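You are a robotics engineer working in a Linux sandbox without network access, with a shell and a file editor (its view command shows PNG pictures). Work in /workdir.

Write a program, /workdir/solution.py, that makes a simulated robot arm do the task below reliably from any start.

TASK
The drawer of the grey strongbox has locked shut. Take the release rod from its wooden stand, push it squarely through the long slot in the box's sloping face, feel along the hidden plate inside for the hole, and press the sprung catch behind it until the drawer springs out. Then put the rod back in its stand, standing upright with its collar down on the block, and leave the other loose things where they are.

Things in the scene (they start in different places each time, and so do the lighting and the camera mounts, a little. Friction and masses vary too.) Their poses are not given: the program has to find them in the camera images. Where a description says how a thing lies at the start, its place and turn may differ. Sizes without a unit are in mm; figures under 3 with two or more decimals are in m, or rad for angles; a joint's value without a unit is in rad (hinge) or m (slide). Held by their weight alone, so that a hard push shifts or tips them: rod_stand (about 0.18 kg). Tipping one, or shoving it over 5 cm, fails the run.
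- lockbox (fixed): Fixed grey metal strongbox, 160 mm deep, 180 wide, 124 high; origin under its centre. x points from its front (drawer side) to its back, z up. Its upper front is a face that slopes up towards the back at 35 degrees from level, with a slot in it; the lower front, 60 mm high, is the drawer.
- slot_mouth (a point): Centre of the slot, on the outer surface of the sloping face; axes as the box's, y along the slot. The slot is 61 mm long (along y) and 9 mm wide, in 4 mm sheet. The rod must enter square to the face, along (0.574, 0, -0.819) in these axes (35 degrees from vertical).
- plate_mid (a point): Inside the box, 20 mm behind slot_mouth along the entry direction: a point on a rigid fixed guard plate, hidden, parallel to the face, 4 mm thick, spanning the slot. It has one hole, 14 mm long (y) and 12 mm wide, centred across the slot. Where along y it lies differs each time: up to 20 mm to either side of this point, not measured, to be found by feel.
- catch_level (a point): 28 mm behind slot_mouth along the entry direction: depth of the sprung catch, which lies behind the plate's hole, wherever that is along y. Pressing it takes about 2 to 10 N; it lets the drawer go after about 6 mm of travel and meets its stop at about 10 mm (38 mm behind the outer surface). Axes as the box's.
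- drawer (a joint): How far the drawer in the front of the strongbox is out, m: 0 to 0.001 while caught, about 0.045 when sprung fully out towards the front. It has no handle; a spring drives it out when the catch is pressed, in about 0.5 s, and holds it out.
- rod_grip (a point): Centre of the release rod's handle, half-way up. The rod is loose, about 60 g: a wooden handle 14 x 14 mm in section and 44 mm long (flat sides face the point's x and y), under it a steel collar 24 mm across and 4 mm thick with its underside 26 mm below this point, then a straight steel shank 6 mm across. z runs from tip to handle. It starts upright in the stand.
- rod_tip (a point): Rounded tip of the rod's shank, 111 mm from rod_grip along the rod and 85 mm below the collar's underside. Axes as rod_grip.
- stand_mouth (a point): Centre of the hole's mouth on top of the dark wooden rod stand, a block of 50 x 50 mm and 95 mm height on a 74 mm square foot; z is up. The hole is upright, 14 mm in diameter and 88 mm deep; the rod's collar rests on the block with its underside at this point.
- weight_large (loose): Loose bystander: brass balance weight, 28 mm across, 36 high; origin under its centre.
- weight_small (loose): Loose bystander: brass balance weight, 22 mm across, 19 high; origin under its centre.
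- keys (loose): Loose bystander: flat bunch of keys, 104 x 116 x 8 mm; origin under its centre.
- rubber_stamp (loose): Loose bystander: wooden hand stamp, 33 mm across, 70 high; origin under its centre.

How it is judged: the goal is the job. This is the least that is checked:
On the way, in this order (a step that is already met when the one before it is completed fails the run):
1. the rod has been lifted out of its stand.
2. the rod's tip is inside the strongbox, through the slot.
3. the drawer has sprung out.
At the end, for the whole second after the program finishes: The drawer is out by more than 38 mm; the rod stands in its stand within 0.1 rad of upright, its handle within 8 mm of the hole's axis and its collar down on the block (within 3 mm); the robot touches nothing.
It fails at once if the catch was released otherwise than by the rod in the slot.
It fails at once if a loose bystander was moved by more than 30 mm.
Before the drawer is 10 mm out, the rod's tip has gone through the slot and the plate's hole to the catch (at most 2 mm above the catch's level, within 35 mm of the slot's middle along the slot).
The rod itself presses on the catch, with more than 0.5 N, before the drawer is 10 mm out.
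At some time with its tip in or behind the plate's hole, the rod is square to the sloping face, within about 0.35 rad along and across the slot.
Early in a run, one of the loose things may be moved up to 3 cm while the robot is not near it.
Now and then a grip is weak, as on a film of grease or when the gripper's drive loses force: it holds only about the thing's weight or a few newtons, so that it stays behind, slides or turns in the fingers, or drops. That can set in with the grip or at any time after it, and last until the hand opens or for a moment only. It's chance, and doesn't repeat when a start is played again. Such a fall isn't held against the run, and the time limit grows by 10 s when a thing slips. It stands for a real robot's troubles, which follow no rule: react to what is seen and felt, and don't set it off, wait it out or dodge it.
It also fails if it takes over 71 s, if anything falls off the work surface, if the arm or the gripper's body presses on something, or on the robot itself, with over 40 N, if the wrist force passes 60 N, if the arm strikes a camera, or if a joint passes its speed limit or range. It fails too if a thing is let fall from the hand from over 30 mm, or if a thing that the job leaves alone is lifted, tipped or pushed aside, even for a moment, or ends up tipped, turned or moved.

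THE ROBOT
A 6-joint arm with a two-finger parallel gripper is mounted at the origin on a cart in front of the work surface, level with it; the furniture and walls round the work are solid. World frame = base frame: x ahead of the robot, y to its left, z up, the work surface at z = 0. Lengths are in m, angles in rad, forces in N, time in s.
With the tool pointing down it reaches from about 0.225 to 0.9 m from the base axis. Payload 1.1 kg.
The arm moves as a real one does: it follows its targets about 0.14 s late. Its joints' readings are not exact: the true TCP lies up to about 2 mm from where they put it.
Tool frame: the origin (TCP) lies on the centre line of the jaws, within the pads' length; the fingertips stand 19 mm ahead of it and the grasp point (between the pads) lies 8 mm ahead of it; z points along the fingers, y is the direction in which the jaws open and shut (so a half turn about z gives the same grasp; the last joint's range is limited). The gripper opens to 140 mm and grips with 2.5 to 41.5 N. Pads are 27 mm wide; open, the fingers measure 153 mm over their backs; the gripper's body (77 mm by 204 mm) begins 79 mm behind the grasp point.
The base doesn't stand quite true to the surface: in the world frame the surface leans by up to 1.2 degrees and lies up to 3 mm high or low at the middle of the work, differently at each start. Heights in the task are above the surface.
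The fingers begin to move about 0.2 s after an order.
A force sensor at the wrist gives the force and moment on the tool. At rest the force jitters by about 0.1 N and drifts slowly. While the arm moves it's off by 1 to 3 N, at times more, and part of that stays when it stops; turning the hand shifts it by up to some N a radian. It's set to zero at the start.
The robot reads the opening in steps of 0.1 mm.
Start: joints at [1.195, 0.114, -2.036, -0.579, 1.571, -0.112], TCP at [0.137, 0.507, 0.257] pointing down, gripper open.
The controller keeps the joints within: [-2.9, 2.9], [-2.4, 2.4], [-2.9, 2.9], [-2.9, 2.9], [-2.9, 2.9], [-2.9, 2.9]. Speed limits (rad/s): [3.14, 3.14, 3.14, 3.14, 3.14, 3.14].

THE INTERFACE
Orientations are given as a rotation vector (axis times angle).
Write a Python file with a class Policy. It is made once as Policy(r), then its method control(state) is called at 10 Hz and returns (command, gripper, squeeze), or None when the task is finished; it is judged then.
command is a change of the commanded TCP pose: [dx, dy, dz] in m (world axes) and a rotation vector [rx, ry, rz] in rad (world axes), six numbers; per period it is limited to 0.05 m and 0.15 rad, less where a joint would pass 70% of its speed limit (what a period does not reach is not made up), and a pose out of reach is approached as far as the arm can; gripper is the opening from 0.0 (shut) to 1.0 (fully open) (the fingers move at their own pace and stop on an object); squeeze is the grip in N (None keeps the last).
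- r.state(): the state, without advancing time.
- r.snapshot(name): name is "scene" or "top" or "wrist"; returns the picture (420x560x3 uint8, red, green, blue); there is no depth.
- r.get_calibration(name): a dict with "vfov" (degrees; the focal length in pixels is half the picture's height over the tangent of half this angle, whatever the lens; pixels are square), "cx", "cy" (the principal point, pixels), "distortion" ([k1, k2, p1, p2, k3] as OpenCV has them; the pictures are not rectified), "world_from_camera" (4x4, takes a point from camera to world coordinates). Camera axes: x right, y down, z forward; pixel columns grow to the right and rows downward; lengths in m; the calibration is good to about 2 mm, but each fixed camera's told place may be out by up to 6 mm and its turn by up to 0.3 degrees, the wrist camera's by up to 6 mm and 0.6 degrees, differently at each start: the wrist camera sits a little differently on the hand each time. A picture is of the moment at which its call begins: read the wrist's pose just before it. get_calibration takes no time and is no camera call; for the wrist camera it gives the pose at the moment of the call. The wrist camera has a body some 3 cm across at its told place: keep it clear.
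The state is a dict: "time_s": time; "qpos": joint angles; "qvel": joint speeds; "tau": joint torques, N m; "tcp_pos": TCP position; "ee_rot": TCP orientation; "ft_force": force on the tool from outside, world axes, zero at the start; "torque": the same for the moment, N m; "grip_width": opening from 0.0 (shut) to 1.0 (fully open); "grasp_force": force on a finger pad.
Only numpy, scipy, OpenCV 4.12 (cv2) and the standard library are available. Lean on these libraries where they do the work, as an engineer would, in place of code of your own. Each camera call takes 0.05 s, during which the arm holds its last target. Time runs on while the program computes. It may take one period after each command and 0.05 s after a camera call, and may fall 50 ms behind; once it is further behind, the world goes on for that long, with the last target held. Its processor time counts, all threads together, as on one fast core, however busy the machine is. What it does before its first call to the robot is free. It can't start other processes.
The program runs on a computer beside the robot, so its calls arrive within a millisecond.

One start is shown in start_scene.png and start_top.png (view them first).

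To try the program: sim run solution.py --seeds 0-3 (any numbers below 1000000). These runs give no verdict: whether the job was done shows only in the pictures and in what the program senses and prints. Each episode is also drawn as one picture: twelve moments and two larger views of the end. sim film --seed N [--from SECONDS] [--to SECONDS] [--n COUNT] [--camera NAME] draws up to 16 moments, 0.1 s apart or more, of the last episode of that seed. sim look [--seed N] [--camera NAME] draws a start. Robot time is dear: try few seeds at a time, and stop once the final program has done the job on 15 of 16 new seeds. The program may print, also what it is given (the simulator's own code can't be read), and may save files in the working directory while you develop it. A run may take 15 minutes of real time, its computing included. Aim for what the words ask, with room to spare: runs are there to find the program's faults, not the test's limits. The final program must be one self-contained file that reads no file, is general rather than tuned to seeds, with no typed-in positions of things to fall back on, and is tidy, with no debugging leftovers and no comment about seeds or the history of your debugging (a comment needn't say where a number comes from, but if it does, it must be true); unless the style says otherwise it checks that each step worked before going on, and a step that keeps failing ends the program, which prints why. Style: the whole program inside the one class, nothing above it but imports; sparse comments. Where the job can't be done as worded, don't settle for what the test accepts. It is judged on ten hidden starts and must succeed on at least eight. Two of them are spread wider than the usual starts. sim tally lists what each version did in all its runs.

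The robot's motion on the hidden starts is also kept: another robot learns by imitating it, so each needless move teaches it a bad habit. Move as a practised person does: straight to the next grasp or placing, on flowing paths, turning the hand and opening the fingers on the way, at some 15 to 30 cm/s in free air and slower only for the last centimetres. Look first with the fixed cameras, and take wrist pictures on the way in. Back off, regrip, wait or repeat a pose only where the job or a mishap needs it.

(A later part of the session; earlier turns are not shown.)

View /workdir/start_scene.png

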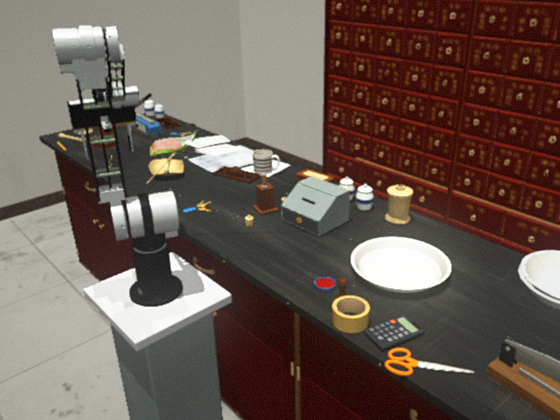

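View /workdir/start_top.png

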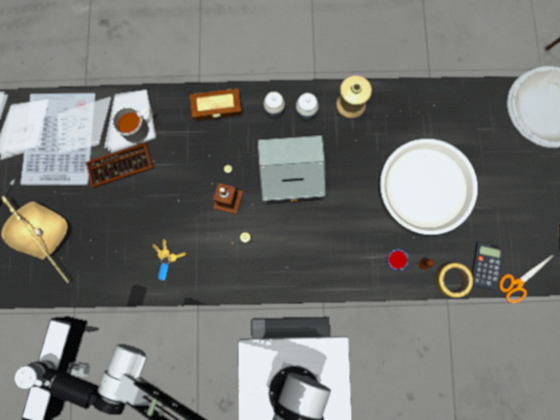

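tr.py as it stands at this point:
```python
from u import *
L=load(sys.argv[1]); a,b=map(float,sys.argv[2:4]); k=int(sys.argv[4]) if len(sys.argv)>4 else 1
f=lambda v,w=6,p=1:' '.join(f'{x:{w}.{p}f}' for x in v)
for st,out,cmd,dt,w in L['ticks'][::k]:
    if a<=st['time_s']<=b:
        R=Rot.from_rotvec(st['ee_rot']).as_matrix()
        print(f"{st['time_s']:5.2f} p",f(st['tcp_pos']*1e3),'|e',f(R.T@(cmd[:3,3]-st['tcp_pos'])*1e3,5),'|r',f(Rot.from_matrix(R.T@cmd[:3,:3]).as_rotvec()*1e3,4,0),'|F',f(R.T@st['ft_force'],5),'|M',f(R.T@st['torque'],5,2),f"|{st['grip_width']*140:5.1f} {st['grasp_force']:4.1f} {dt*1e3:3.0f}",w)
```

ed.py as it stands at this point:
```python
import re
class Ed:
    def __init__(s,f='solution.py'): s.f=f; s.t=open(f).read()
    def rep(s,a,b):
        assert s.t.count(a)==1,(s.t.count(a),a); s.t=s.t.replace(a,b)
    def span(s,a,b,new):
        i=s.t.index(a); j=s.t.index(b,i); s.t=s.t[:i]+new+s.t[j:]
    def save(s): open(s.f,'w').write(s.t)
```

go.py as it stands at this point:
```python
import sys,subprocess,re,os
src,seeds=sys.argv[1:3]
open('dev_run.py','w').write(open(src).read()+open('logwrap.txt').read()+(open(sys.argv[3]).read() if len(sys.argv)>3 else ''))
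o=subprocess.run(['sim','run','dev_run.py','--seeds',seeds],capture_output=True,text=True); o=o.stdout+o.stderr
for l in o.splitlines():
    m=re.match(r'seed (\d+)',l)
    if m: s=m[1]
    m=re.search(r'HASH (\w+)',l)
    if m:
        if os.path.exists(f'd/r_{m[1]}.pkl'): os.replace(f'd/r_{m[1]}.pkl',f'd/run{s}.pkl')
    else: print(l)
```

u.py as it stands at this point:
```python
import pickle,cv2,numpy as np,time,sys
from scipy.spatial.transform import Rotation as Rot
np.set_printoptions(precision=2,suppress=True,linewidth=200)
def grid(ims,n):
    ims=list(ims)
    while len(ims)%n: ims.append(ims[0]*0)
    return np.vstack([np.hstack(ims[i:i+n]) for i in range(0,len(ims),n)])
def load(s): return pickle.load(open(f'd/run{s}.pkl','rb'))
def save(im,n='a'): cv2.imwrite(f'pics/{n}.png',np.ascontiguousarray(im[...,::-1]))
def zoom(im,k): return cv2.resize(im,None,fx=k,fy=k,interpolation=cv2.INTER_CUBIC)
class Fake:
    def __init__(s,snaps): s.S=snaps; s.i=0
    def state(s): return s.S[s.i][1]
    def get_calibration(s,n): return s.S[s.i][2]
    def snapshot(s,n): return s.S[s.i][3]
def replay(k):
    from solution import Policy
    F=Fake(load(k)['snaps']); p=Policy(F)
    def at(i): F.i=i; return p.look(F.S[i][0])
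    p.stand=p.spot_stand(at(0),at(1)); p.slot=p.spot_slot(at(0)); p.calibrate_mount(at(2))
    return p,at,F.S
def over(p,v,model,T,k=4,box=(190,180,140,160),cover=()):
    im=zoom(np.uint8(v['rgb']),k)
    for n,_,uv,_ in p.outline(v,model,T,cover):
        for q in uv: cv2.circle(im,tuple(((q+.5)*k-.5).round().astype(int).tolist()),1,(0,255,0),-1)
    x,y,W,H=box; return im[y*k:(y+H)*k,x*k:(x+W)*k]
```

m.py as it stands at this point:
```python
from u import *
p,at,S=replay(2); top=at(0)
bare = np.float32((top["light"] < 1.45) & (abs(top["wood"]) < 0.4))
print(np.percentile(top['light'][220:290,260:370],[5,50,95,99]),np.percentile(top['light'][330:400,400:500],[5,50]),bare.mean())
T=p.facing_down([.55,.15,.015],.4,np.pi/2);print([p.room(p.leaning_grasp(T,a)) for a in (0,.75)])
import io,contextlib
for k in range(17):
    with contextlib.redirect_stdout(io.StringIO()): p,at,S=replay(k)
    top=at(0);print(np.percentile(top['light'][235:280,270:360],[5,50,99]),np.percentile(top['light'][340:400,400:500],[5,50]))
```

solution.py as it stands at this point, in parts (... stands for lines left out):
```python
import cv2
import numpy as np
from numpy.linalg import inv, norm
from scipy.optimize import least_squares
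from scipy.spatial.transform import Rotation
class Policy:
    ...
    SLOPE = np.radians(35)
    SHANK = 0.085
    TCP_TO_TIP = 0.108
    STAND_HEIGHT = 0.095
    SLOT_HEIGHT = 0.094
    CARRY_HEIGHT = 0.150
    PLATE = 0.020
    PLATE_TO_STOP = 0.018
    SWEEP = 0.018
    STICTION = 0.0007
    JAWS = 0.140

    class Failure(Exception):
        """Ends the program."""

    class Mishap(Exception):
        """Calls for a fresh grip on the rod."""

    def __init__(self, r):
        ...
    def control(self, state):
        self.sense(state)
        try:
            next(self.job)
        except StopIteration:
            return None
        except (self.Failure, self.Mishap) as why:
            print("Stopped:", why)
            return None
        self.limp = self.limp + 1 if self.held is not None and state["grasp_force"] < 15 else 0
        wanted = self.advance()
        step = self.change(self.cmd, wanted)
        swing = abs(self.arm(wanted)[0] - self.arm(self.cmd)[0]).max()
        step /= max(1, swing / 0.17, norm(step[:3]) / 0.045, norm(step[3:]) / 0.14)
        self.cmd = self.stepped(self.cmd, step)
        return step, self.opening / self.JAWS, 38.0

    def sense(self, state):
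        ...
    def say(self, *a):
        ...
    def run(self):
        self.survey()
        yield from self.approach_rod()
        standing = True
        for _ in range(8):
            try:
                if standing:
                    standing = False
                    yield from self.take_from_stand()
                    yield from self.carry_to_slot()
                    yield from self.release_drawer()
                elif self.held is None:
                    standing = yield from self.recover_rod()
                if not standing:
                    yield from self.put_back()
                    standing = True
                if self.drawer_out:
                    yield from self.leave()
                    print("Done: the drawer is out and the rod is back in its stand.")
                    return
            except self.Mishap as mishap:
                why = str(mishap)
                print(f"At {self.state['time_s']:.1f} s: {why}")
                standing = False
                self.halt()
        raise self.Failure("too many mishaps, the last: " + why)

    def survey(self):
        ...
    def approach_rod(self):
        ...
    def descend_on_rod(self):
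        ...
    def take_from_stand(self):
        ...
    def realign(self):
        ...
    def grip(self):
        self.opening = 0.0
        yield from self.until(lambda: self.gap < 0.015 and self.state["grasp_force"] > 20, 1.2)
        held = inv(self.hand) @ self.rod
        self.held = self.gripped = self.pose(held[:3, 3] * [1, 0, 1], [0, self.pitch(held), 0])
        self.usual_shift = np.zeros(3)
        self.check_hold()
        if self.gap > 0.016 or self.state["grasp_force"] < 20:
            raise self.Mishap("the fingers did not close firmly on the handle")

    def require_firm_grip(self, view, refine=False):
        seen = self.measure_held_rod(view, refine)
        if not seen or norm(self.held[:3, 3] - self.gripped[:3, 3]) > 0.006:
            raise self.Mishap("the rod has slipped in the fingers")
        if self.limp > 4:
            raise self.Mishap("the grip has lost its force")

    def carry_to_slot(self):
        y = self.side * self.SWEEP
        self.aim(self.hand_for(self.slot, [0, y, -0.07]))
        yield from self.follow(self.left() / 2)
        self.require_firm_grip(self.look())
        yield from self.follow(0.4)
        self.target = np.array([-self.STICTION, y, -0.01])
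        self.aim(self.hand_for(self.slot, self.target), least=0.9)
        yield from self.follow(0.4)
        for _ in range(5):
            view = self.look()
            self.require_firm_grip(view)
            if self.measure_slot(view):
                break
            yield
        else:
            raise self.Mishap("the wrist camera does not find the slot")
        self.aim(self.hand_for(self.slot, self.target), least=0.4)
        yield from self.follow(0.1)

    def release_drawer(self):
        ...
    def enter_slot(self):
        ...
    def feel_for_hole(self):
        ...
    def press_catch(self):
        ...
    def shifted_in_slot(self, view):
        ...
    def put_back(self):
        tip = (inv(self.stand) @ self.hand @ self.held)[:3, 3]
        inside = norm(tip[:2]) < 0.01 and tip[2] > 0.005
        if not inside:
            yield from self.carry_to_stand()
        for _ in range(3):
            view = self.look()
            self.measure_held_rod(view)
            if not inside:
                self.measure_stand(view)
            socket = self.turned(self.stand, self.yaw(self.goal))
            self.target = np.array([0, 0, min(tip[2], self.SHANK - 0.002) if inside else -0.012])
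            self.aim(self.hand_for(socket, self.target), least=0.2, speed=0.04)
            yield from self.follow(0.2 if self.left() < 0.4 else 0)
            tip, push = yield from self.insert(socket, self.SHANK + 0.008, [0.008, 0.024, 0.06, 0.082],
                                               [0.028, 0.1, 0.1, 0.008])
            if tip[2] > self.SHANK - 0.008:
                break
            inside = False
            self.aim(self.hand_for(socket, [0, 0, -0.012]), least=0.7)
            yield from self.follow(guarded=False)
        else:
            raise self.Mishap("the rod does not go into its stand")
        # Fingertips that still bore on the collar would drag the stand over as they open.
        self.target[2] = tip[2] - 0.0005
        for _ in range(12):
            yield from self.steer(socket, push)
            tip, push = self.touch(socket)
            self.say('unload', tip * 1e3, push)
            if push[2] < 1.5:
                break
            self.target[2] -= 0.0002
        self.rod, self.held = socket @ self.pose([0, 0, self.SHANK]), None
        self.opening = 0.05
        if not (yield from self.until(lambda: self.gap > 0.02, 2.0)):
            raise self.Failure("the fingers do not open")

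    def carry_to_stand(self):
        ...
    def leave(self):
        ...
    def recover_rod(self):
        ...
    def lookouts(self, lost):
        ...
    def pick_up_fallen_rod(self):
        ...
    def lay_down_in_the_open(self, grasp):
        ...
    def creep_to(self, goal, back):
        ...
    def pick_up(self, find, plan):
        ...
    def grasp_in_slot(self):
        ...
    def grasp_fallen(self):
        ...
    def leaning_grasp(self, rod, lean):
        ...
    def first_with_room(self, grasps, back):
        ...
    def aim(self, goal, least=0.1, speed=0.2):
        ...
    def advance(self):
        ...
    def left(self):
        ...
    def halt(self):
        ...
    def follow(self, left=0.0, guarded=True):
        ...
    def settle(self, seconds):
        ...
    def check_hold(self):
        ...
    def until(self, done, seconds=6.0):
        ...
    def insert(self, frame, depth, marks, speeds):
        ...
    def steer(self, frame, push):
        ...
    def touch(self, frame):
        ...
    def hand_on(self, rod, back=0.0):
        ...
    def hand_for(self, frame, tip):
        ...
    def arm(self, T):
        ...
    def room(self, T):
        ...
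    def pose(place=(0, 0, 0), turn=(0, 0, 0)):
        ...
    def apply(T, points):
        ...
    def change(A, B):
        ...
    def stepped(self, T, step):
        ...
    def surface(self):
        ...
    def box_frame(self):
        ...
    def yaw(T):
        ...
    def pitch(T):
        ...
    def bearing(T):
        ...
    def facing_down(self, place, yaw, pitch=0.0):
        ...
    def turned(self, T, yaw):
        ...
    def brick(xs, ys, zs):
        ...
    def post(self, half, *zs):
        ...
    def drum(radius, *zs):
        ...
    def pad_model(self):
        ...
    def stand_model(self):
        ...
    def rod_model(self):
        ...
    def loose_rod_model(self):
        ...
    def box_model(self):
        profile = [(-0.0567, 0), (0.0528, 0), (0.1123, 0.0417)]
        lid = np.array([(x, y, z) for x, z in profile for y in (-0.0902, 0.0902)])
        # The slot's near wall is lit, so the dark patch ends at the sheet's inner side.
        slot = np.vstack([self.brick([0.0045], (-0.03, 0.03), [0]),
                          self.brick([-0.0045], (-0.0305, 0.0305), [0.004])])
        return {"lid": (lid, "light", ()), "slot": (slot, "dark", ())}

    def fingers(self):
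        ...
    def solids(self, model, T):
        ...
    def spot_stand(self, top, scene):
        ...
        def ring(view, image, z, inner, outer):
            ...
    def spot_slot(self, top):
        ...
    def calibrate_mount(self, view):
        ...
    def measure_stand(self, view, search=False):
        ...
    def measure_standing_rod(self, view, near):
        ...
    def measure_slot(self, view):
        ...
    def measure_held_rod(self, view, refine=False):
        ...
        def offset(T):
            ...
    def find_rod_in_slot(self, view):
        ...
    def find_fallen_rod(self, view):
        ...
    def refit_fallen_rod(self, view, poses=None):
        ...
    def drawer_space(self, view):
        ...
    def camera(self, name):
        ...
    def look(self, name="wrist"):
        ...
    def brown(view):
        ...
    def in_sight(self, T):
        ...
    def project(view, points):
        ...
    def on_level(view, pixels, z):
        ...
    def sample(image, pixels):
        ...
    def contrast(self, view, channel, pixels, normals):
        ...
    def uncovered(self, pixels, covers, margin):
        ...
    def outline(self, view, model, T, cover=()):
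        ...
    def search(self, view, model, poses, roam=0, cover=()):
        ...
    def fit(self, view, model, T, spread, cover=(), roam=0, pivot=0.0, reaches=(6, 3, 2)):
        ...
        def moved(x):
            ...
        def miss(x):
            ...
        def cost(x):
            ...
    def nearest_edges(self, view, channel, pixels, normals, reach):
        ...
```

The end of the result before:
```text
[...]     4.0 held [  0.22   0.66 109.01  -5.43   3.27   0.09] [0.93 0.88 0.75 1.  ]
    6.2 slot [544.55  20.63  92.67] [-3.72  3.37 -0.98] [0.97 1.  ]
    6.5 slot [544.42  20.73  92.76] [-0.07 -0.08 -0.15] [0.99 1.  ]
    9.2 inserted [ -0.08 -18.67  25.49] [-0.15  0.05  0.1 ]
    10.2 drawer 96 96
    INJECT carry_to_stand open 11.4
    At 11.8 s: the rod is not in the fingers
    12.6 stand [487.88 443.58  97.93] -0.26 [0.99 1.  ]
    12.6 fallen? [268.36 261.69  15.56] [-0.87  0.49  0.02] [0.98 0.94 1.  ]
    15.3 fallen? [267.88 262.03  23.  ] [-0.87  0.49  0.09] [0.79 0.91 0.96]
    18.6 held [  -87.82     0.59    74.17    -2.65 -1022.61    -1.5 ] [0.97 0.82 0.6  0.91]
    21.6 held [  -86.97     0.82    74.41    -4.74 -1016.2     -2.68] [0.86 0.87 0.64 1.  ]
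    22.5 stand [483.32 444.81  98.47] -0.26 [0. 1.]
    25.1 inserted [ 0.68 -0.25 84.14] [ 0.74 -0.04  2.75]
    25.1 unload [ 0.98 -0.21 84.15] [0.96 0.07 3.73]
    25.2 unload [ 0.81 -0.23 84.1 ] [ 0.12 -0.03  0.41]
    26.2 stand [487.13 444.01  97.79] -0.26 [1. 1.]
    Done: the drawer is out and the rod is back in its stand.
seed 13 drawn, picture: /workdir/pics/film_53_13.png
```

```bash
cd /workdir; python3 tr.py 9 4.9 7.8 | cut -c1-30,70-200;  python3 tr.py 9 10.8 16.5 | cut -c1-30,70-200; grep -E " (rod|watch) " o9.txt
```

```text
 4.90 p  568.1  355.9  116.1 |F  -1.4   0.0  -5.3 |M  0.07 -0.26 -0.01 | 14.0  2.5   0 put_back/insert/steer
 5.00 p  568.2  356.1  115.6 |F  -1.4  -0.1  -5.0 |M  0.10 -0.23 -0.01 | 14.0  2.5   1 put_back/insert/steer
 5.10 p  568.4  356.3  115.1 |F  -1.4  -0.6  -7.0 |M  0.19 -0.30 -0.01 | 14.0  3.5   2 put_back/steer
 5.20 p  568.7  356.5  115.0 |F  -2.0  -0.9  -7.6 |M  0.21 -0.36 -0.00 | 14.0  3.8   1 put_back/steer
 5.30 p  568.5  356.4  115.1 |F   0.4   0.7  -2.6 |M -0.10  0.16 -0.01 | 14.0  3.3   0 put_back/until
 5.40 p  568.0  356.2  115.1 |F   0.2   0.7  -1.5 |M -0.06  0.12 -0.00 | 13.9 38.5   0 put_back/until
 5.50 p  567.7  356.0  115.1 |F  -0.1   0.2  -0.3 |M -0.03  0.07 -0.00 | 13.9 38.4   0 put_back/until
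 5.60 p  567.6  356.0  115.2 |F  -0.3   0.1   0.1 |M -0.01  0.00  0.01 | 27.3  0.0   1 take_from_stand/realign/settle/follow
 5.70 p  567.7  356.0  115.6 |F  -0.3   0.2   0.2 |M -0.02  0.00 -0.01 | 45.5  0.0   1 take_from_stand/realign/settle/follow
 5.80 p  567.7  356.0  115.9 |F  -0.2   0.2   0.2 |M -0.01  0.01 -0.02 | 49.5  0.0  26 take_from_stand/follow
 5.95 p  567.8  356.0  116.2 |F  -0.3   0.1   0.1 |M  0.01  0.00 -0.01 | 50.0  0.0   0 take_from_stand/follow
 6.05 p  567.8  355.8  116.4 |F   0.1   0.1   0.3 |M -0.01  0.02 -0.00 | 50.0  0.0   0 take_from_stand/follow
 6.15 p  566.7  355.5  116.1 |F  -0.3   0.1   0.2 |M  0.00 -0.01  0.01 | 50.0  0.0   0 take_from_stand/grip/until
 6.25 p  565.7  355.5  115.8 |F  -0.2  -0.0   0.4 |M -0.00  0.01 -0.00 | 50.0  0.0   0 take_from_stand/grip/until
 6.35 p  565.4  355.5  115.8 |F  -0.4   0.2   0.3 |M -0.00  0.01 -0.02 | 50.0  0.0   1 take_from_stand/grip/until
 6.45 p  565.4  355.6  115.8 |F  -0.3   0.2   0.3 |M -0.01  0.01  0.01 | 36.5  0.0   0 take_from_stand/grip/until
 6.55 p  565.4  355.6  115.8 |F  -0.4   0.2   0.2 |M  0.01  0.01 -0.01 | 15.6  0.0   1 take_from_stand/grip/until
 6.65 p  565.4  355.6  115.9 |F  -0.2  -0.0   0.4 |M -0.01  0.02  0.00 | 13.9 38.0   0 take_from_stand/follow
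 6.75 p  565.4  355.6  115.9 |F  -0.3   0.1   1.7 |M -0.00  0.01 -0.02 | 13.9 38.0   0 take_from_stand/follow
 6.85 p  564.8  355.3  117.4 |F  -0.2   0.2   1.5 |M -0.00  0.01 -0.01 | 13.9 38.0   0 take_from_stand/follow
 6.95 p  564.1  354.9  123.0 |F  -0.5   0.1   1.7 |M -0.01  0.01 -0.01 | 14.0 13.0   0 take_from_stand/follow
 7.05 p  564.7  355.3  135.1 |F   0.1   0.0   1.8 |M  0.00  0.01 -0.01 | 14.0 12.7   0 take_from_stand/follow
 7.15 p  565.2  355.8  151.2 |F  -0.7   0.9   1.8 |M -0.01  0.01 -0.01 | 14.0 12.7   0 take_from_stand/follow
 7.25 p  565.3  356.0  169.5 |F  -0.7  -0.0   2.2 |M -0.01  0.02 -0.00 | 14.0 12.7  14 take_from_stand/follow
 7.40 p  566.1  356.6  195.4 |F  -0.4   0.3   0.5 |M -0.01  0.02  0.00 | 14.0 12.7   0 take_from_stand/follow
 7.50 p  565.2  356.2  209.0 |F  -1.1  -0.1   2.1 |M  0.00 -0.01 -0.00 | 14.0 12.7  42 put_back/carry_to_stand/follow
 7.70 p  566.2  356.9  232.8 |F  -0.2   0.0   0.3 |M -0.01  0.02 -0.01 | 14.0 12.7   0 put_back/carry_to_stand/follow
 7.80 p  565.3  356.4  233.1 |F  -0.1  -0.1   1.7 |M -0.00 -0.01 -0.01 | 14.0 12.7   0 put_back/carry_to_stand/follow
10.85 p  567.8  355.0  115.9 |F  -0.7  -0.1  -1.6 |M  0.05 -0.06  0.01 | 14.0 12.7   2 put_back/steer
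10.95 p  568.0  355.1  115.7 |F  -0.4  -0.2  -0.9 |M  0.06  0.03  0.00 | 14.0 12.7   1 put_back/steer
11.05 p  567.8  355.0  115.7 |F  -0.0  -0.1   0.2 |M -0.04  0.03 -0.00 | 14.0 12.7   0 put_back/until
11.15 p  567.4  354.8  115.9 |F  -0.5  -0.1   0.9 |M -0.01 -0.01 -0.00 | 14.0 12.7   1 put_back/until
11.25 p  567.3  354.8  116.3 |F  -0.3   0.0   0.9 |M -0.01  0.02  0.00 | 14.0 12.7   0 put_back/until
11.35 p  567.4  354.8  116.8 |F  -0.4  -0.1   0.1 |M -0.02  0.02 -0.01 | 27.4  0.0   0 take_from_stand/realign/settle/follow
11.45 p  567.4  354.8  117.0 |F  -0.3  -0.0   0.1 |M -0.01  0.00  0.01 | 45.5  0.0   0 take_from_stand/realign/settle/follow
11.55 p  567.4  354.8  117.0 |F  -0.4   0.0   0.0 |M -0.00  0.00  0.00 | 49.5  0.0  27 take_from_stand/follow
11.70 p  567.5  354.8  117.1 |F  -0.4   0.0   0.1 |M -0.01  0.00 -0.00 | 50.0  0.0   0 take_from_stand/follow
11.80 p  567.7  354.8  117.2 |F  -0.2  -0.3   0.4 |M  0.00 -0.01  0.00 | 50.0  0.0   0 take_from_stand/follow
11.90 p  568.2  354.9  117.5 |F  -0.5  -0.1   0.1 |M -0.00  0.01 -0.01 | 50.0  0.0   0 take_from_stand/grip/until
12.00 p  567.9  354.5  116.9 |F  -0.6   0.2  -0.0 |M -0.01  0.02 -0.01 | 50.0  0.0   0 take_from_stand/grip/until
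12.10 p  567.7  354.3  116.7 |F  -0.5   0.1   0.1 |M  0.01  0.00 -0.00 | 50.0  0.0   0 take_from_stand/grip/until
12.20 p  567.7  354.3  116.5 |F  -0.5   0.0   0.2 |M -0.01  0.01 -0.01 | 36.5  0.0   0 take_from_stand/grip/until
12.30 p  567.6  354.2  116.2 |F  -0.3   0.1   0.1 |M -0.01  0.01 -0.00 | 15.6  0.0   1 take_from_stand/grip/until
12.40 p  567.7  354.2  116.2 |F  -0.6   0.2  -0.9 |M  0.01 -0.06 -0.00 | 13.9 38.0   0 take_from_stand/follow
12.50 p  567.7  354.2  116.2 |F  -0.7   0.1  -1.0 |M  0.02 -0.06 -0.01 | 13.9 38.0   0 take_from_stand/follow
12.60 p  566.9  353.8  116.5 |F   0.0   0.3   1.4 |M -0.01  0.03 -0.01 | 14.0  3.5   0 take_from_stand/follow
12.70 p  566.0  353.5  122.0 |F  -0.3   0.3   1.3 |M -0.03  0.00 -0.01 | 14.0  3.0   1 take_from_stand/follow
12.80 p  566.5  354.1  134.4 |F  -0.6  -0.7   1.3 |M  0.04  0.02  0.01 | 14.0  3.0   1 take_from_stand/follow
12.90 p  567.0  354.6  150.7 |F  -0.8  -0.2   0.3 |M  0.00  0.02 -0.01 | 14.0  3.0   0 take_from_stand/follow
13.00 p  567.3  354.8  169.2 |F   0.1   0.2   0.0 |M -0.01  0.01 -0.00 |  4.1  0.0   0 recover_rod/settle/follow
13.10 p  567.9  355.3  188.1 |F  -0.2  -0.9  -1.0 |M -0.01 -0.01 -0.00 |  0.4  0.0   0 recover_rod/settle/follow
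13.20 p  568.4  355.6  196.7 |F  -0.8  -0.1  -1.0 |M -0.02  0.01 -0.00 |  0.4  0.0   0 recover_rod/settle/follow
13.30 p  567.5  355.1  196.2 |F  -0.5   0.1   0.1 |M -0.02  0.01 -0.01 | 14.0  0.0   0 recover_rod/settle/follow
13.40 p  567.3  355.0  195.8 |F  -0.6  -0.1   0.4 |M -0.02  0.01 -0.02 | 34.8  0.0   0 recover_rod/settle/follow
13.50 p  567.2  355.0  195.6 |F  -0.5   0.1   0.5 |M -0.01  0.01  0.01 | 48.0  0.0   0 recover_rod/settle/follow
13.60 p  567.2  355.0  195.4 |F  -0.5   0.0   0.2 |M -0.01  0.02 -0.00 | 49.8  0.0   0 recover_rod/settle/follow
13.70 p  567.2  355.0  195.5 |F  -0.4  -0.0   0.4 |M -0.01  0.02 -0.00 | 50.0  0.0   0 recover_rod/settle/follow
13.80 p  567.2  355.0  195.4 |F  -0.4  -0.1   0.2 |M -0.01  0.02  0.01 | 50.0  0.0  34 take_from_stand/realign/settle/follow
13.95 p  567.2  355.0  195.5 |F  -0.4  -0.1   0.2 |M -0.02  0.01 -0.01 | 50.0  0.0   0 take_from_stand/realign/settle/follow
14.05 p  567.2  355.0  195.5 |F  -0.5  -0.0   0.3 |M -0.01  0.01 -0.00 | 50.0  0.0  29 take_from_stand/follow
14.20 p  567.3  355.0  195.5 |F  -0.5  -0.0   0.2 |M -0.01  0.01 -0.01 | 50.0  0.0   0 take_from_stand/follow
14.30 p  567.7  355.3  194.7 |F  -0.4  -0.2   0.1 |M -0.02  0.02 -0.00 | 50.0  0.0   0 take_from_stand/follow
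14.40 p  568.1  355.5  190.8 |F  -0.4   0.7  -0.2 |M -0.01  0.01 -0.02 | 50.0  0.0   0 take_from_stand/follow
14.50 p  567.7  355.3  182.5 |F  -0.5   0.3   0.4 |M  0.00  0.01 -0.00 | 50.0  0.0   0 take_from_stand/follow
14.60 p  567.3  355.2  171.6 |F  -0.4   0.5  -0.3 |M -0.00  0.00 -0.02 | 50.0  0.0   0 take_from_stand/follow
14.70 p  567.0  355.1  159.4 |F  -0.4   0.5  -0.2 |M  0.01 -0.01 -0.02 | 50.0  0.0   1 take_from_stand/follow
14.80 p  566.8  355.1  147.0 |F  -0.5   0.2   0.2 |M  0.01  0.01 -0.01 | 50.0  0.0   0 take_from_stand/follow
14.90 p  566.6  354.9  135.5 |F  -0.2   0.2  -0.6 |M -0.01  0.00 -0.00 | 50.0  0.0   0 take_from_stand/follow
15.00 p  566.7  354.5  126.0 |F   0.6   0.2  -0.1 |M  0.01  0.01 -0.01 | 50.0  0.0   0 take_from_stand/follow
15.10 p  566.8  354.2  119.4 |F   0.3  -0.2   0.7 |M  0.01 -0.00 -0.01 | 50.0  0.0   1 take_from_stand/grip/until
15.20 p  567.0  354.1  116.3 |F  -0.3  -0.1   0.2 |M  0.00 -0.00  0.00 | 50.0  0.0   0 take_from_stand/grip/until
15.30 p  567.3  354.1  115.9 |F  -0.3   0.2   0.1 |M -0.01  0.00 -0.01 | 50.0  0.0   1 take_from_stand/grip/until
15.40 p  567.4  354.1  116.0 |F  -0.2   0.1   0.0 |M -0.02 -0.01 -0.01 | 36.5  0.0   0 take_from_stand/grip/until
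15.50 p  567.5  354.1  116.0 |F  -0.3   0.0   0.1 |M  0.01  0.00 -0.02 | 15.6  0.0   0 take_from_stand/grip/until
15.60 p  567.5  354.2  116.0 |F  -0.2   0.2  -0.3 |M -0.02  0.00 -0.01 | 13.9 37.9   1 take_from_stand/follow
15.70 p  567.5  354.2  116.0 |F  -0.4   0.1  -0.2 |M -0.03  0.01 -0.01 | 13.9 37.9   0 take_from_stand/follow
15.80 p  566.7  353.8  116.4 |F  -0.5   0.2   0.6 |M -0.02  0.03 -0.00 | 14.0  3.2   0 take_from_stand/follow
15.90 p  565.7  353.3  121.8 |F  -0.9   0.5   1.3 |M -0.02 -0.01 -0.01 | 14.0  2.8   0 take_from_stand/follow
16.00 p  566.3  353.6  134.1 |F  -0.1  -0.7   0.8 |M  0.04 -0.01 -0.01 | 14.0  2.8   0 take_from_stand/follow
16.10 p  566.9  353.9  150.4 |F   0.9  -0.5   0.8 |M  0.00 -0.00 -0.01 | 14.0  2.8   1 take_from_stand/follow
16.20 p  567.2  354.0  168.9 |F  -0.8  -0.4   0.5 |M -0.02  0.01 -0.01 |  4.1  0.0   1 recover_rod/settle/follow
16.30 p  567.8  354.3  187.8 |F  -0.2  -0.3  -0.9 |M -0.01  0.00 -0.00 |  0.4  0.0   0 recover_rod/settle/follow
16.40 p  568.3  354.6  196.4 |F   0.2   0.2  -0.9 |M -0.01  0.00 -0.00 |  0.4  0.0   0 recover_rod/settle/follow
16.50 p  567.3  354.1  195.9 |F  -0.2   0.0   0.1 |M -0.01  0.00 -0.01 | 14.0  0.0   0 recover_rod/settle/follow
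    1.9 rod [-0.84  0.86 -0.46] 0.95 [0.73 0.9 ]
    2.6 rod [ 0.22  1.24 -0.02] 1.04 [1. 1.]
    4.3 watch [ 0.87 -0.06 -1.02] [0.93 0.92]
    5.8 rod [-1.87 -0.45 -0.05] 1.04 [0.97 1.  ]
    7.2 watch [ 1.64 -0.17  0.27] [0.96 0.8 ]
    7.5 watch [ 1.58 -0.18  0.28] [0.96 0.8 ]
    7.5 watch [ 0.63 -0.03  0.06] [0.96 0.8 ]
    7.5 watch [ 0.63 -0.04  0.08] [0.96 0.8 ]
    8.3 watch [ 0.55 -0.04  0.12] [1.   0.84]
    11.6 rod [-0.02  0.6  -0.06] 1.04 [0.94 1.  ]
    At 13.0 s: the rod is not in the fingers
    13.8 rod [-0.18  0.82 -0.03] 1.04 [1. 1.]
    14.1 rod [-0.13  0.77 -0.03] 1.04 [1. 1.]
    At 16.2 s: the rod is not in the fingers
    17.0 rod [-0.26  1.39 -0.45] 1.04 [1. 1.]
    Stopped: too many mishaps, the last: the rod is not in the fingers
```

```bash
cd /workdir; cat > e7.py <<'E'
from ed import Ed
e=Ed()
e.rep("        standing = True\n        for _ in range(8):\n","        standing, mishaps = True, 0\n        while mishaps < 9:\n")
e.rep("                standing = False\n                self.halt()","                standing, mishaps = False, mishaps + 1\n                self.halt()")
e.rep('state["grasp_force"] < 15 else','state["grasp_force"] < 22 else')
e.rep("self.limp > 4","self.limp > 2")
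e.span("        yield from self.until(lambda: self.gap < 0.015 and","    def require_firm_grip",'''        firm = yield from self.until(lambda: self.gap < 0.015 and self.state["grasp_force"] > 22, 1.2)
        if not firm or self.gap < 0.009:
            raise self.Mishap("the fingers did not close firmly on the handle")
        held = inv(self.hand) @ self.rod
        self.held = self.gripped = self.pose(held[:3, 3] * [1, 0, 1], [0, self.pitch(held), 0])
        self.usual_shift = np.zeros(3)

''')
e.rep('''        tip = (inv(self.stand) @ self.hand @ self.held)[:3, 3]
        inside = norm(tip[:2]) < 0.01 and tip[2] > 0.005
        if not inside:
''','''        tip = (inv(self.stand) @ self.goal @ self.held)[:3, 3]
        at_stand = norm(tip[:2]) < 0.01
        inside = at_stand and tip[2] > 0.005
        if not at_stand:
''')
e.rep("    STICTION = 0.0007\n","")
e.rep("np.array([-self.STICTION, y, -0.01])","np.array([-self.STICTION, y, -0.01])")
e.rep("    JAWS = 0.140\n","    STICTION = 0.0007\n    JAWS = 0.140\n")
e.rep('''        return {"lid": (lid, "light", ()), "slot": (slot, "dark", ())}''','''        sighting_bias = [-0.0009, 0, 0]
        return {"lid": (lid + sighting_bias, "light", ()), "slot": (slot + sighting_bias, "dark", ())}''')
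e.save()
E
python3 e7.py
cat > inj2.txt <<'E'

def inject(s, st, out):
    if not hasattr(s,'k'): s.k=0
    if 'carry_to_stand' in s.where() or s.k:
        s.k+=1; c=np.array(out[0]); x=s.p.slot[:3,0]
        if s.k<=2: c[:3]-=x*0.007
        if s.k in (12,13): c[:3]+=x*0.007
        return (c,out[1],2.5 if s.k<9 else out[2])
    return (out[0],out[1],2.5 if 'press' in s.where() else out[2])
E
cat > inj3.txt <<'E'

_ms=_P.measure_slot
def _bad(self,v):
    ok=_ms(self,v); self.cnt=getattr(self,'cnt',0)+1
    if self.cnt<=2: self.slot=self.slot@self.pose([0.006,0,0])
    return ok
_P.measure_slot=_bad
E
F="[0-9] (feel|press|ins|mount|watch|cand|rod|unload) |printed|^1 run"
python3 go.py solution.py 14 inj2.txt | grep -vE "$F"; python3 go.py solution.py 16 inj3.txt | grep -vE "$F"
cat > m.py <<'E'
from u import *
p,at,S=replay(3)
for i in (-4,-3,-2):
    p.held=p.pose([0,0,.109]);p.usual_shift=np.ones(3)*1e-4;t=time.process_time();print(p.measure_held_rod(at(len(S)+i)),time.process_time()-t)
for i in (7,8,9):
  for h in (p.pose([0,0,.097]),p.pose(turn=[0,.2,0])@p.pose([0,0,.10]),p.pose(turn=[0,-.1,0])@p.pose([0,0,.105])):
    p.held=h;p.usual_shift=np.ones(3)*1e-4;print(p.measure_held_rod(at(i)))
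E
python3 m.py | grep -v watch
```

```text
seed 14: ran (19.02 s, 0.23 s of it while the program computed)
  peaks (forces smoothed over 0.04 s; joint_speed as a share of its limit): {'wrist_N': 9.04, 'joint_speed': 0.4}
    1.1 stand [419.66 393.04  91.06] 0.29 [0.97 1.  ]
    2.0 stand [418.68 395.02  92.75] 0.29 [0.97 0.98]
    3.9 held [  0.47   0.24 109.09  -2.49   6.03   0.02] [1.   0.79 0.64 1.  ]
    6.2 slot [569.47 -25.46  93.94] [0.1  7.97 0.14] [0.99 1.  ]
    6.5 slot [569.68 -25.22  93.68] [ 0.07 -0.19  0.36] [0.99 1.  ]
    8.3 inserted [  0.28 -18.52  20.05] [ 0.12 -0.03  2.67]
    10.9 drawer 96 107
    10.9 held [ -1.45   0.33 106.15  -3.22 -11.21   0.02] [0.93 0.52 1.   0.39]
    11.6 held [ 15.71   0.91 103.24  -4.16 147.96  -0.  ] [0.78 0.72 0.45 0.8 ]
    14.3 stand [418.48 394.78  92.75] 0.29 [0.99 1.  ]
    16.5 inserted [ 0.58 -0.8  81.24] [ 0.63 -0.35  3.68]
    17.7 stand [418.45 395.01  92.71] 0.29 [0.96 1.  ]
    Done: the drawer is out and the rod is back in its stand.
seed 14 drawn, picture: /workdir/pics/film_54_14.png
seed 16: ran (23.0 s, 0.05 s of it while the program computed)
  peaks (forces smoothed over 0.04 s; joint_speed as a share of its limit): {'wrist_N': 16.85, 'joint_speed': 0.34}
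    1.7 stand [526.43 295.06  95.31] -0.38 [1.   0.88]
    2.5 stand [525.14 297.23  96.  ] -0.39 [0.99 1.  ]
    4.5 held [ -0.18   0.52 109.34  -5.33   3.18   0.14] [0.92 0.73 1.   1.  ]
    6.8 slot [ 657.08 -148.79   96.53] [ 2.69 -2.82 -1.21] [0.88 0.99]
    7.1 slot [ 657.18 -148.54   96.53] [-5.94 -0.26  0.04] [0.93 0.97]
    7.8 inserted [  0.49 -18.55   0.7 ] [0.8  0.03 5.01]
    8.3 slot [ 657.06 -148.38   96.62] [-6.06 -0.15 -0.15] [0.91 0.97]
    10.3 inserted [ -0.46 -18.61  20.84] [ 0.64 -0.02  3.04]
    14.4 drawer 107 118
    17.7 stand [525.46 297.12  97.36] -0.38 [0.99 1.  ]
    20.4 inserted [ 0.42 -0.78 86.06] [0.52 0.01 2.74]
    21.6 stand [525.76 297.3   97.58] -0.39 [0.99 1.  ]
    Done: the drawer is out and the rod is back in its stand.
seed 16 drawn, picture: /workdir/pics/film_55_16.png
0.1 cand [0.5  0.34 0.1 ] 2.94 [0.97 1.  ]
0.1 cand [0.82 0.49 0.1 ] 2.1 [0.39 0.  ]
0.1 cand [ 0.3  -0.65  0.1 ] 1.64 [0.42 0.05]
0.1 mount [-1.13 -1.11  1.82] [0.99 1.  ]
17.9 held [ 36.32  -0.01 107.15  -0.32 319.2   -0.03] [0.69 0.59 0.7  0.71]
True 0.287296652
19.8 held [ 36.53   0.38 109.92  -2.09 335.42   0.33] [0.48 0.52 0.7  0.89]
True 0.29234727399999993
20.6 held [ 35.65   0.46 109.07  -2.33 321.01   0.46] [0.5  0.52 0.75 0.9 ]
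True 0.29338921399999984
5.4 held [ -0.57   0.29 111.03  -2.13   4.94  -0.2 ] [0.96 0.79 1.   1.  ]
True
5.4 held [ -0.8    0.27 112.06  -1.93   8.16  -0.09] [0.96 0.75 0.91 0.97]
True
5.4 held [ -0.27   0.36 108.5   -1.94  -5.15  -0.24] [0.93 0.87 1.   1.  ]
True
6.5 held [ -0.35   0.11 108.87  -0.83  -3.36   0.  ] [0.93 0.79 0.82 0.88]
True
6.5 held [ -0.54   0.03 111.89  -0.92  10.72   0.04] [0.93 0.75 1.   0.83]
True
6.5 held [ -0.27   0.15 106.1   -0.52 -16.43  -0.16] [0.89 0.91 0.58 0.91]
True
6.9 held [  0.18   0.06 109.04  -0.71   1.54  -0.17] [0.93 0.78 0.55 0.85]
True
6.9 held [ -0.24  -0.02 112.03  -0.6   13.44  -0.01] [0.88 0.74 1.   0.83]
True
6.9 held [  0.37   0.09 108.56  -0.75   0.58  -0.21] [0.93 0.77 0.27 0.88]
True
```

```bash
cd /workdir; python3 - <<'E'
from ed import Ed
e=Ed();e.f='probe3.py'
e.rep("        yield from self.approach_rod()\n","        raise self.Failure(f'{self.stand[:2,3].round(3)} {self.yaw(self.stand):.2f} {self.slot[:2,3].round(3)} {self.yaw(self.slot):.2f}')\n")
e.save()
E
python3 go.py probe3.py 100-139 | awk '/^seed.*ran|^seed.*stopped/{printf "\n%s ",$2} /cand|mount|Stopped/{sub(/^ *[0-9.]+ cand \[[^]]*\]/,""); printf "%s |",$0}'; echo
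cat > m.py <<'E'
from u import *
for k in (4,15,14):
    T=load(k)['ticks'];t=np.array([x[0]['time_s'] for x in T]);P=np.array([x[0]['tcp_pos'] for x in T]);R=Rot.from_rotvec([x[0]['ee_rot'] for x in T]).as_matrix()
    print(k,'v',(np.linalg.norm(np.diff(P,axis=0),axis=1)/np.diff(t)*100).round().astype(int).tolist()); print('yaw',np.arctan2(R[:80:2,0,1],-R[:80:2,1,1]))
E
python3 m.py
```

```text

100:  2.92 [0.97 1.  ] | 1.96 [0.44 0.  ] | 1.64 [0.42 0.08] |    0.1 mount [ 0.55 -4.61 -0.89] [0.77 1.  ] |    Stopped: [0.523 0.215] 0.57 [ 0.612 -0.026] -0.27 |
101:  2.98 [0.97 0.95] | 2.15 [0.37 0.  ] | 1.75 [0.37 0.12] |    0.1 mount [-0.58 -3.66  0.39] [0.94 1.  ] |    Stopped: [0.489 0.448] 0.35 [ 0.553 -0.062] 0.06 |
102:  2.77 [1. 1.] | 2.02 [0.42 0.  ] | 1.71 [0.42 0.  ] |    0.1 mount [ 1.06  2.96 -5.27] [0.86 0.99] |    Stopped: [0.53  0.343] -0.47 [0.671 0.082] -0.12 |
103:  2.94 [0.9  0.67] | 2.01 [0.39 0.  ] | 1.73 [0.45 0.  ] |    0.1 mount [-3.09 -2.91 -1.6 ] [0.91 0.99] |    Stopped: [0.423 0.209] -0.06 [ 0.552 -0.067] 0.21 |
104:  2.99 [1.   0.87] | 1.97 [0.31 0.  ] | 1.68 [0.73 0.04] |    0.1 mount [ 1.96 -4.24  0.05] [0.84 1.  ] |    Stopped: [0.573 0.398] -0.53 [ 0.571 -0.064] -0.22 |
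105:  2.5 [0.8  0.84] | 2.01 [0.44 0.  ] | 1.78 [0.28 0.  ] |    0.1 mount [-5.39 -0.07  0.49] [1. 1.] |    Stopped: [0.486 0.359] 0.12 [0.598 0.07 ] -0.03 |
106:  2.8 [0.97 0.9 ] | 1.89 [0.4 0. ] | 1.8 [0.41 0.  ] |    0.1 mount [-1.46 -1.14  1.63] [0.76 1.  ] |    Stopped: [0.46  0.367] 0.18 [ 0.588 -0.022] -0.07 |
107:  2.92 [0.86 0.92] | 2.02 [0.4 0. ] | 1.66 [0.24 0.04] |    0.1 mount [-2.14 -0.74 -2.76] [0.96 1.  ] |    Stopped: [0.509 0.278] -0.38 [ 0.58  -0.152] 0.15 |
108:  2.83 [1. 1.] | 1.99 [0.35 0.  ] | 1.69 [0.47 0.  ] |    0.1 mount [ 0.38 -3.97 -4.62] [0.74 1.  ] |    Stopped: [0.559 0.237] 0.03 [ 0.573 -0.066] -0.08 |
109:  2.95 [0.85 0.71] | 2.04 [0.3 0. ] | 1.71 [0.39 0.04] |    0.1 mount [-5.63  0.28  0.44] [0.98 1.  ] |    Stopped: [0.551 0.36 ] -0.92 [ 0.654 -0.069] -0.10 |
110:  2.83 [1. 1.] | 1.97 [0.29 0.  ] | 1.78 [0.38 0.  ] |    0.1 mount [-0.67 -4.74  1.38] [0.72 0.99] |    Stopped: [0.572 0.367] 0.03 [0.616 0.035] 0.03 |
111:  2.83 [0.38 0.64] | 1.95 [0.47 0.  ] | 1.7 [0.24 0.  ] |    0.1 mount [-1.65 -3.07 -0.62] [0.86 1.  ] |    Stopped: [0.465 0.201] -0.36 [ 0.457 -0.148] 0.08 |
112:  2.88 [1. 1.] | 2.03 [0.34 0.  ] | 1.78 [0.4  0.05] |    0.1 mount [-3.65 -0.3   0.69] [0.97 0.99] |    Stopped: [0.481 0.298] -0.53 [ 0.563 -0.005] -0.29 |
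113:  2.94 [1. 1.] | 2.13 [0.4 0. ] | 1.84 [0.25 0.  ] |    0.1 mount [-0.03  4.11  0.8 ] [0.96 1.  ] |    Stopped: [0.601 0.311] -0.01 [ 0.623 -0.083] 0.09 |
114:  2.93 [0.97 0.91] | 2.05 [0.43 0.  ] | 1.71 [0.44 0.04] |    0.1 mount [-0.76 -1.89 -4.32] [0.93 1.  ] |    Stopped: [0.422 0.302] -0.43 [ 0.542 -0.068] 0.13 |
115:  2.94 [0.97 1.  ] | 2.0 [0.44 0.  ] | 1.6 [0.44 0.12] |    0.1 mount [-0.53  2.54 -5.9 ] [0.94 1.  ] |    Stopped: [0.52  0.155] -0.43 [ 0.534 -0.04 ] 0.19 |
116:  2.94 [1. 1.] | 2.06 [0.46 0.  ] | 1.75 [0.27 0.05] |    0.1 mount [ 2.49  3.9  -0.49] [0.88 1.  ] |    Stopped: [0.471 0.403] -0.23 [0.614 0.006] 0.26 |
117:  2.91 [1.   0.91] | 1.97 [0.33 0.  ] | 1.74 [0.75 0.04] |    0.1 mount [-0.23  2.76 -5.39] [0.92 1.  ] |    Stopped: [0.55  0.165] 0.45 [0.612 0.003] -0.10 |
118:  2.94 [1. 1.] | 2.12 [0.39 0.  ] | 1.72 [0.38 0.08] |    0.1 mount [ 1.61  0.77 -2.57] [0.97 1.  ] |    Stopped: [0.591 0.208] -0.52 [0.636 0.017] -0.18 |
119:  2.96 [0.97 1.  ] | 2.01 [0.34 0.  ] | 1.73 [0.5  0.05] |    0.1 mount [-1.75 -6.82  0.32] [0.92 1.  ] |    Stopped: [0.45  0.422] -0.45 [ 0.53  -0.069] -0.21 |
120:  2.98 [0.98 1.  ] | 2.06 [0.44 0.  ] | 1.68 [0.25 0.  ] |    0.1 mount [ 2.24 -0.03 -1.99] [0.94 1.  ] |    Stopped: [0.471 0.396] -0.56 [ 0.516 -0.04 ] 0.11 |
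121:  2.89 [0.97 0.91] | 2.0 [0.47 0.  ] | 1.64 [0.37 0.12] |    0.1 mount [-3.99  2.04  2.23] [0.94 0.99] |    Stopped: [0.571 0.189] 0.31 [0.619 0.019] 0.06 |
122:  2.88 [1.   0.83] | 2.03 [0.47 0.  ] | 1.68 [0.45 0.04] |    0.1 mount [-1.91 -1.63 -4.39] [0.79 0.98] |    Stopped: [0.547 0.335] -0.55 [ 0.567 -0.135] -0.18 |
123:  2.85 [1. 1.] | 2.01 [0.32 0.  ] | 1.83 [0.25 0.  ] |    0.1 mount [ 0.33 -2.1   1.18] [0.79 1.  ] |    Stopped: [0.594 0.362] 0.02 [ 0.629 -0.012] -0.18 |
124:  2.8 [1.   0.95] | 2.03 [0.36 0.  ] | 1.8 [0.16 0.12] |    0.1 mount [-0.62 -4.25 -3.63] [0.94 1.  ] |    Stopped: [0.647 0.213] -0.22 [ 0.647 -0.081] 0.17 |
125:  2.58 [0.93 0.95] | 2.0 [0.5 0. ] | 1.7 [0.22 0.  ] |    0.1 mount [-3.   -0.45  0.03] [0.99 1.  ] |    Stopped: [0.535 0.365] 0.16 [0.638 0.022] -0.19 |
126:  2.9 [0.77 0.92] | 2.07 [0.31 0.  ] | 1.74 [0.16 0.08] |    0.1 mount [ 2.48 -2.24 -1.33] [0.72 0.99] |    Stopped: [0.626 0.263] 0.41 [ 0.574 -0.045] 0.29 |
127:  3.0 [0.97 1.  ] | 2.05 [0.39 0.  ] | 1.72 [0.32 0.08] |    0.1 mount [ 0.59 -2.31 -3.58] [0.97 0.99] |    Stopped: [0.479 0.286] 0.51 [ 0.61  -0.033] 0.24 |
128:  2.94 [0.44 0.64] | 2.08 [0.43 0.  ] | 1.69 [0.39 0.16] |    0.1 mount [-4.32  3.02  0.65] [0.92 0.99] |    Stopped: [0.481 0.271] -0.89 [ 0.564 -0.046] -0.07 |
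129:  3.02 [0.97 1.  ] | 2.08 [0.37 0.  ] | 1.69 [0.35 0.08] |    0.1 mount [ 2.54 -2.24 -3.08] [0.74 1.  ] |    Stopped: [0.487 0.253] -0.34 [ 0.558 -0.021] 0.24 |
130:  3.07 [0.93 0.9 ] | 2.1 [0.37 0.  ] | 1.71 [0.41 0.  ] |    0.1 mount [-4.99 -3.32 -2.33] [0.98 0.99] |    Stopped: [0.465 0.225] -0.14 [ 0.592 -0.069] -0.09 |
131:  2.87 [0.97 1.  ] | 1.97 [0.45 0.  ] | 1.77 [0.23 0.19] |    0.1 mount [ 2.07  1.6  -1.51] [0.85 1.  ] |    Stopped: [0.546 0.374] 0.33 [ 0.639 -0.149] -0.20 |
132:  2.92 [0.97 1.  ] | 2.05 [0.5 0. ] | 1.69 [0.37 0.  ] |    0.1 mount [-3.   -0.87  1.34] [1. 1.] |    Stopped: [0.505 0.264] 0.59 [0.655 0.063] 0.23 |
133:  2.96 [1. 1.] | 2.0 [0.47 0.  ] | 1.79 [0.2 0. ] |    0.1 mount [-0.67  1.74  2.39] [0.92 1.  ] |    Stopped: [0.447 0.367] 0.29 [0.514 0.012] 0.04 |
134:  2.9 [0.93 0.83] | 2.1 [0.42 0.  ] | 1.89 [0.7 0. ] |    0.1 mount [ 4.07  2.63 -2.38] [0.82 1.  ] |    Stopped: [0.543 0.278] 0.08 [0.582 0.   ] 0.17 |
135:  2.89 [0.97 1.  ] | 1.96 [0.47 0.  ] | 1.68 [0.1  0.67] |    0.1 mount [ 1.45 -0.41 -6.33] [0.89 1.  ] |    Stopped: [0.461 0.306] 0.07 [ 0.606 -0.023] 0.29 |
136:  2.95 [1. 1.] | 2.08 [0.36 0.  ] | 1.74 [0.18 0.  ] |    0.1 mount [ 4.55  1.29 -2.71] [0.79 1.  ] |    Stopped: [0.488 0.333] 0.03 [ 0.53 -0.11] -0.08 |
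137:  2.96 [1. 1.] | 1.97 [0.38 0.  ] | 1.74 [0.41 0.  ] |    0.1 mount [-2.48  4.32  0.08] [0.94 1.  ] |    Stopped: [0.603 0.156] 0.37 [ 0.598 -0.111] 0.07 |
138:  3.13 [0.97 0.  ] | 2.05 [0.37 0.  ] | 1.64 [0.23 0.  ] |    0.1 mount [6.03 1.05 0.37] [0.9 1. ] |    Stopped: [0.417 0.171] -0.18 [ 0.517 -0.012] 0.27 |
139:  3.01 [1. 1.] | 2.1 [0.47 0.  ] | 1.72 [0.17 0.05] |    0.1 mount [ 2.22 -4.38  0.59] [0.91 0.99] |    Stopped: [0.53  0.284] -0.51 [0.658 0.038] -0.25 |
4 v [0, 2, 6, 10, 15, 19, 22, 25, 27, 29, 30, 30, 30, 24, 21, 23, 21, 18, 14, 9, 5, 2, 1, 3, 6, 9, 10, 10, 8, 10, 9, 6, 3, 1, 0, 0, 0, 0, 1, 6, 12, 16, 18, 17, 14, 15, 10, 14, 19, 24, 23, 24, 27, 25, 21, 15, 9, 7, 9, 7, 4, 4, 3, 3, 3, 3, 3, 3, 3, 2, 2, 1, 1, 1, 1, 1, 1, 1, 1, 0, 0, 0, 1, 2, 2, 2, 2, 2, 2, 2, 1, 2, 2, 1, 0, 0, 0, 1, 1, 1, 1, 1, 1, 1, 1, 1, 1, 1, 1, 1, 0, 1, 6, 11, 14, 16, 16, 13, 11, 15, 19, 23, 23, 24, 27, 26, 21, 15, 10, 9, 7, 5, 6, 4, 3, 3, 3, 3, 3, 4, 5, 7, 9, 10, 10, 10, 8, 5, 3, 1, 1, 1, 1, 1, 1, 1, 0, 0, 1, 0, 2, 8, 13, 15, 15, 11]
yaw [ 1.31  1.3   1.26  1.18  1.07  0.93  0.78  0.61  0.49  0.29  0.04 -0.21 -0.43 -0.56 -0.6  -0.61 -0.61 -0.61 -0.6  -0.6  -0.6  -0.6  -0.6  -0.6  -0.57 -0.5  -0.39 -0.3  -0.26 -0.25 -0.25 -0.25 -0.25
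 -0.25 -0.25 -0.25 -0.25 -0.25 -0.25 -0.25]
15 v [0, 1, 5, 9, 13, 16, 19, 22, 25, 27, 28, 30, 30, 31, 30, 29, 24, 21, 19, 16, 17, 16, 13, 11, 9, 10, 10, 8, 10, 9, 7, 4, 2, 1, 0, 0, 0, 0, 0, 0, 1, 6, 12, 16, 18, 17, 14, 15, 11, 15, 21, 23, 21, 24, 20, 14, 9, 7, 9, 7, 4, 3, 3, 3, 3, 3, 3, 3, 3, 2, 2, 1, 1, 1, 1, 1, 0, 0, 0, 1, 1, 2, 2, 2, 2, 2, 2, 2, 1, 1, 1, 2, 2, 2, 2, 2, 1, 0, 0, 1, 1, 1, 1, 1, 1, 1, 1, 1, 1, 1, 1, 2, 1, 1, 6, 11, 14, 17, 17, 14, 9, 14, 19, 22, 30, 30, 26, 19, 12, 9, 6, 6, 7, 4, 3, 3, 3, 3, 3, 4, 5, 7, 9, 10, 10, 10, 8, 5, 3, 1, 1, 1, 1, 0, 0, 1, 1, 2, 8, 13, 15, 15, 11]
yaw [ 1.31  1.3   1.28  1.22  1.13  1.02  0.9   0.77  0.65  0.53  0.44  0.41  0.45  0.5   0.48  0.34  0.13 -0.05 -0.1  -0.1  -0.1  -0.1  -0.1  -0.1  -0.1  -0.12 -0.18 -0.24 -0.27 -0.28 -0.28 -0.28 -0.28
 -0.28 -0.28 -0.28 -0.28 -0.28 -0.28 -0.28]
14 v [0, 2, 8, 14, 19, 24, 27, 30, 31, 26, 23, 25, 23, 19, 15, 11, 11, 11, 10, 8, 10, 8, 5, 2, 0, 0, 0, 0, 0, 1, 6, 12, 16, 18, 17, 14, 15, 10, 11, 11, 15, 18, 22, 25, 27, 30, 31, 26, 25, 29, 29, 27, 24, 21, 17, 14, 11, 10, 9, 7, 8, 6, 4, 3, 3, 3, 3, 3, 3, 3, 3, 2, 2, 1, 1, 1, 1, 1, 0, 0, 1, 1, 1, 2, 2, 2, 2, 1, 0, 0, 1, 1, 1, 1, 1, 1, 1, 1, 1, 1, 1, 1, 1, 2, 0, 4, 10, 12, 16, 18, 6, 8, 11, 11, 14, 17, 21, 25, 27, 29, 30, 31, 31, 31, 30, 28, 22, 18, 19, 16, 13, 10, 8, 7, 6, 5, 5, 4, 3, 3, 3, 3, 3, 4, 5, 7, 9, 10, 10, 10, 8, 5, 3, 1, 1, 0, 0, 1, 0, 0, 0, 2, 8, 13, 15, 15, 11]
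yaw [1.31 1.3  1.27 1.2  1.11 1.   0.89 0.67 0.4  0.25 0.22 0.18 0.15 0.14 0.14 0.14 0.14 0.14 0.14 0.14 0.15 0.15 0.16 0.17 0.19 0.2  0.21 0.22 0.22 0.23 0.22 0.21 0.21 0.21 0.21 0.21 0.21 0.21 0.21
 0.21]
```

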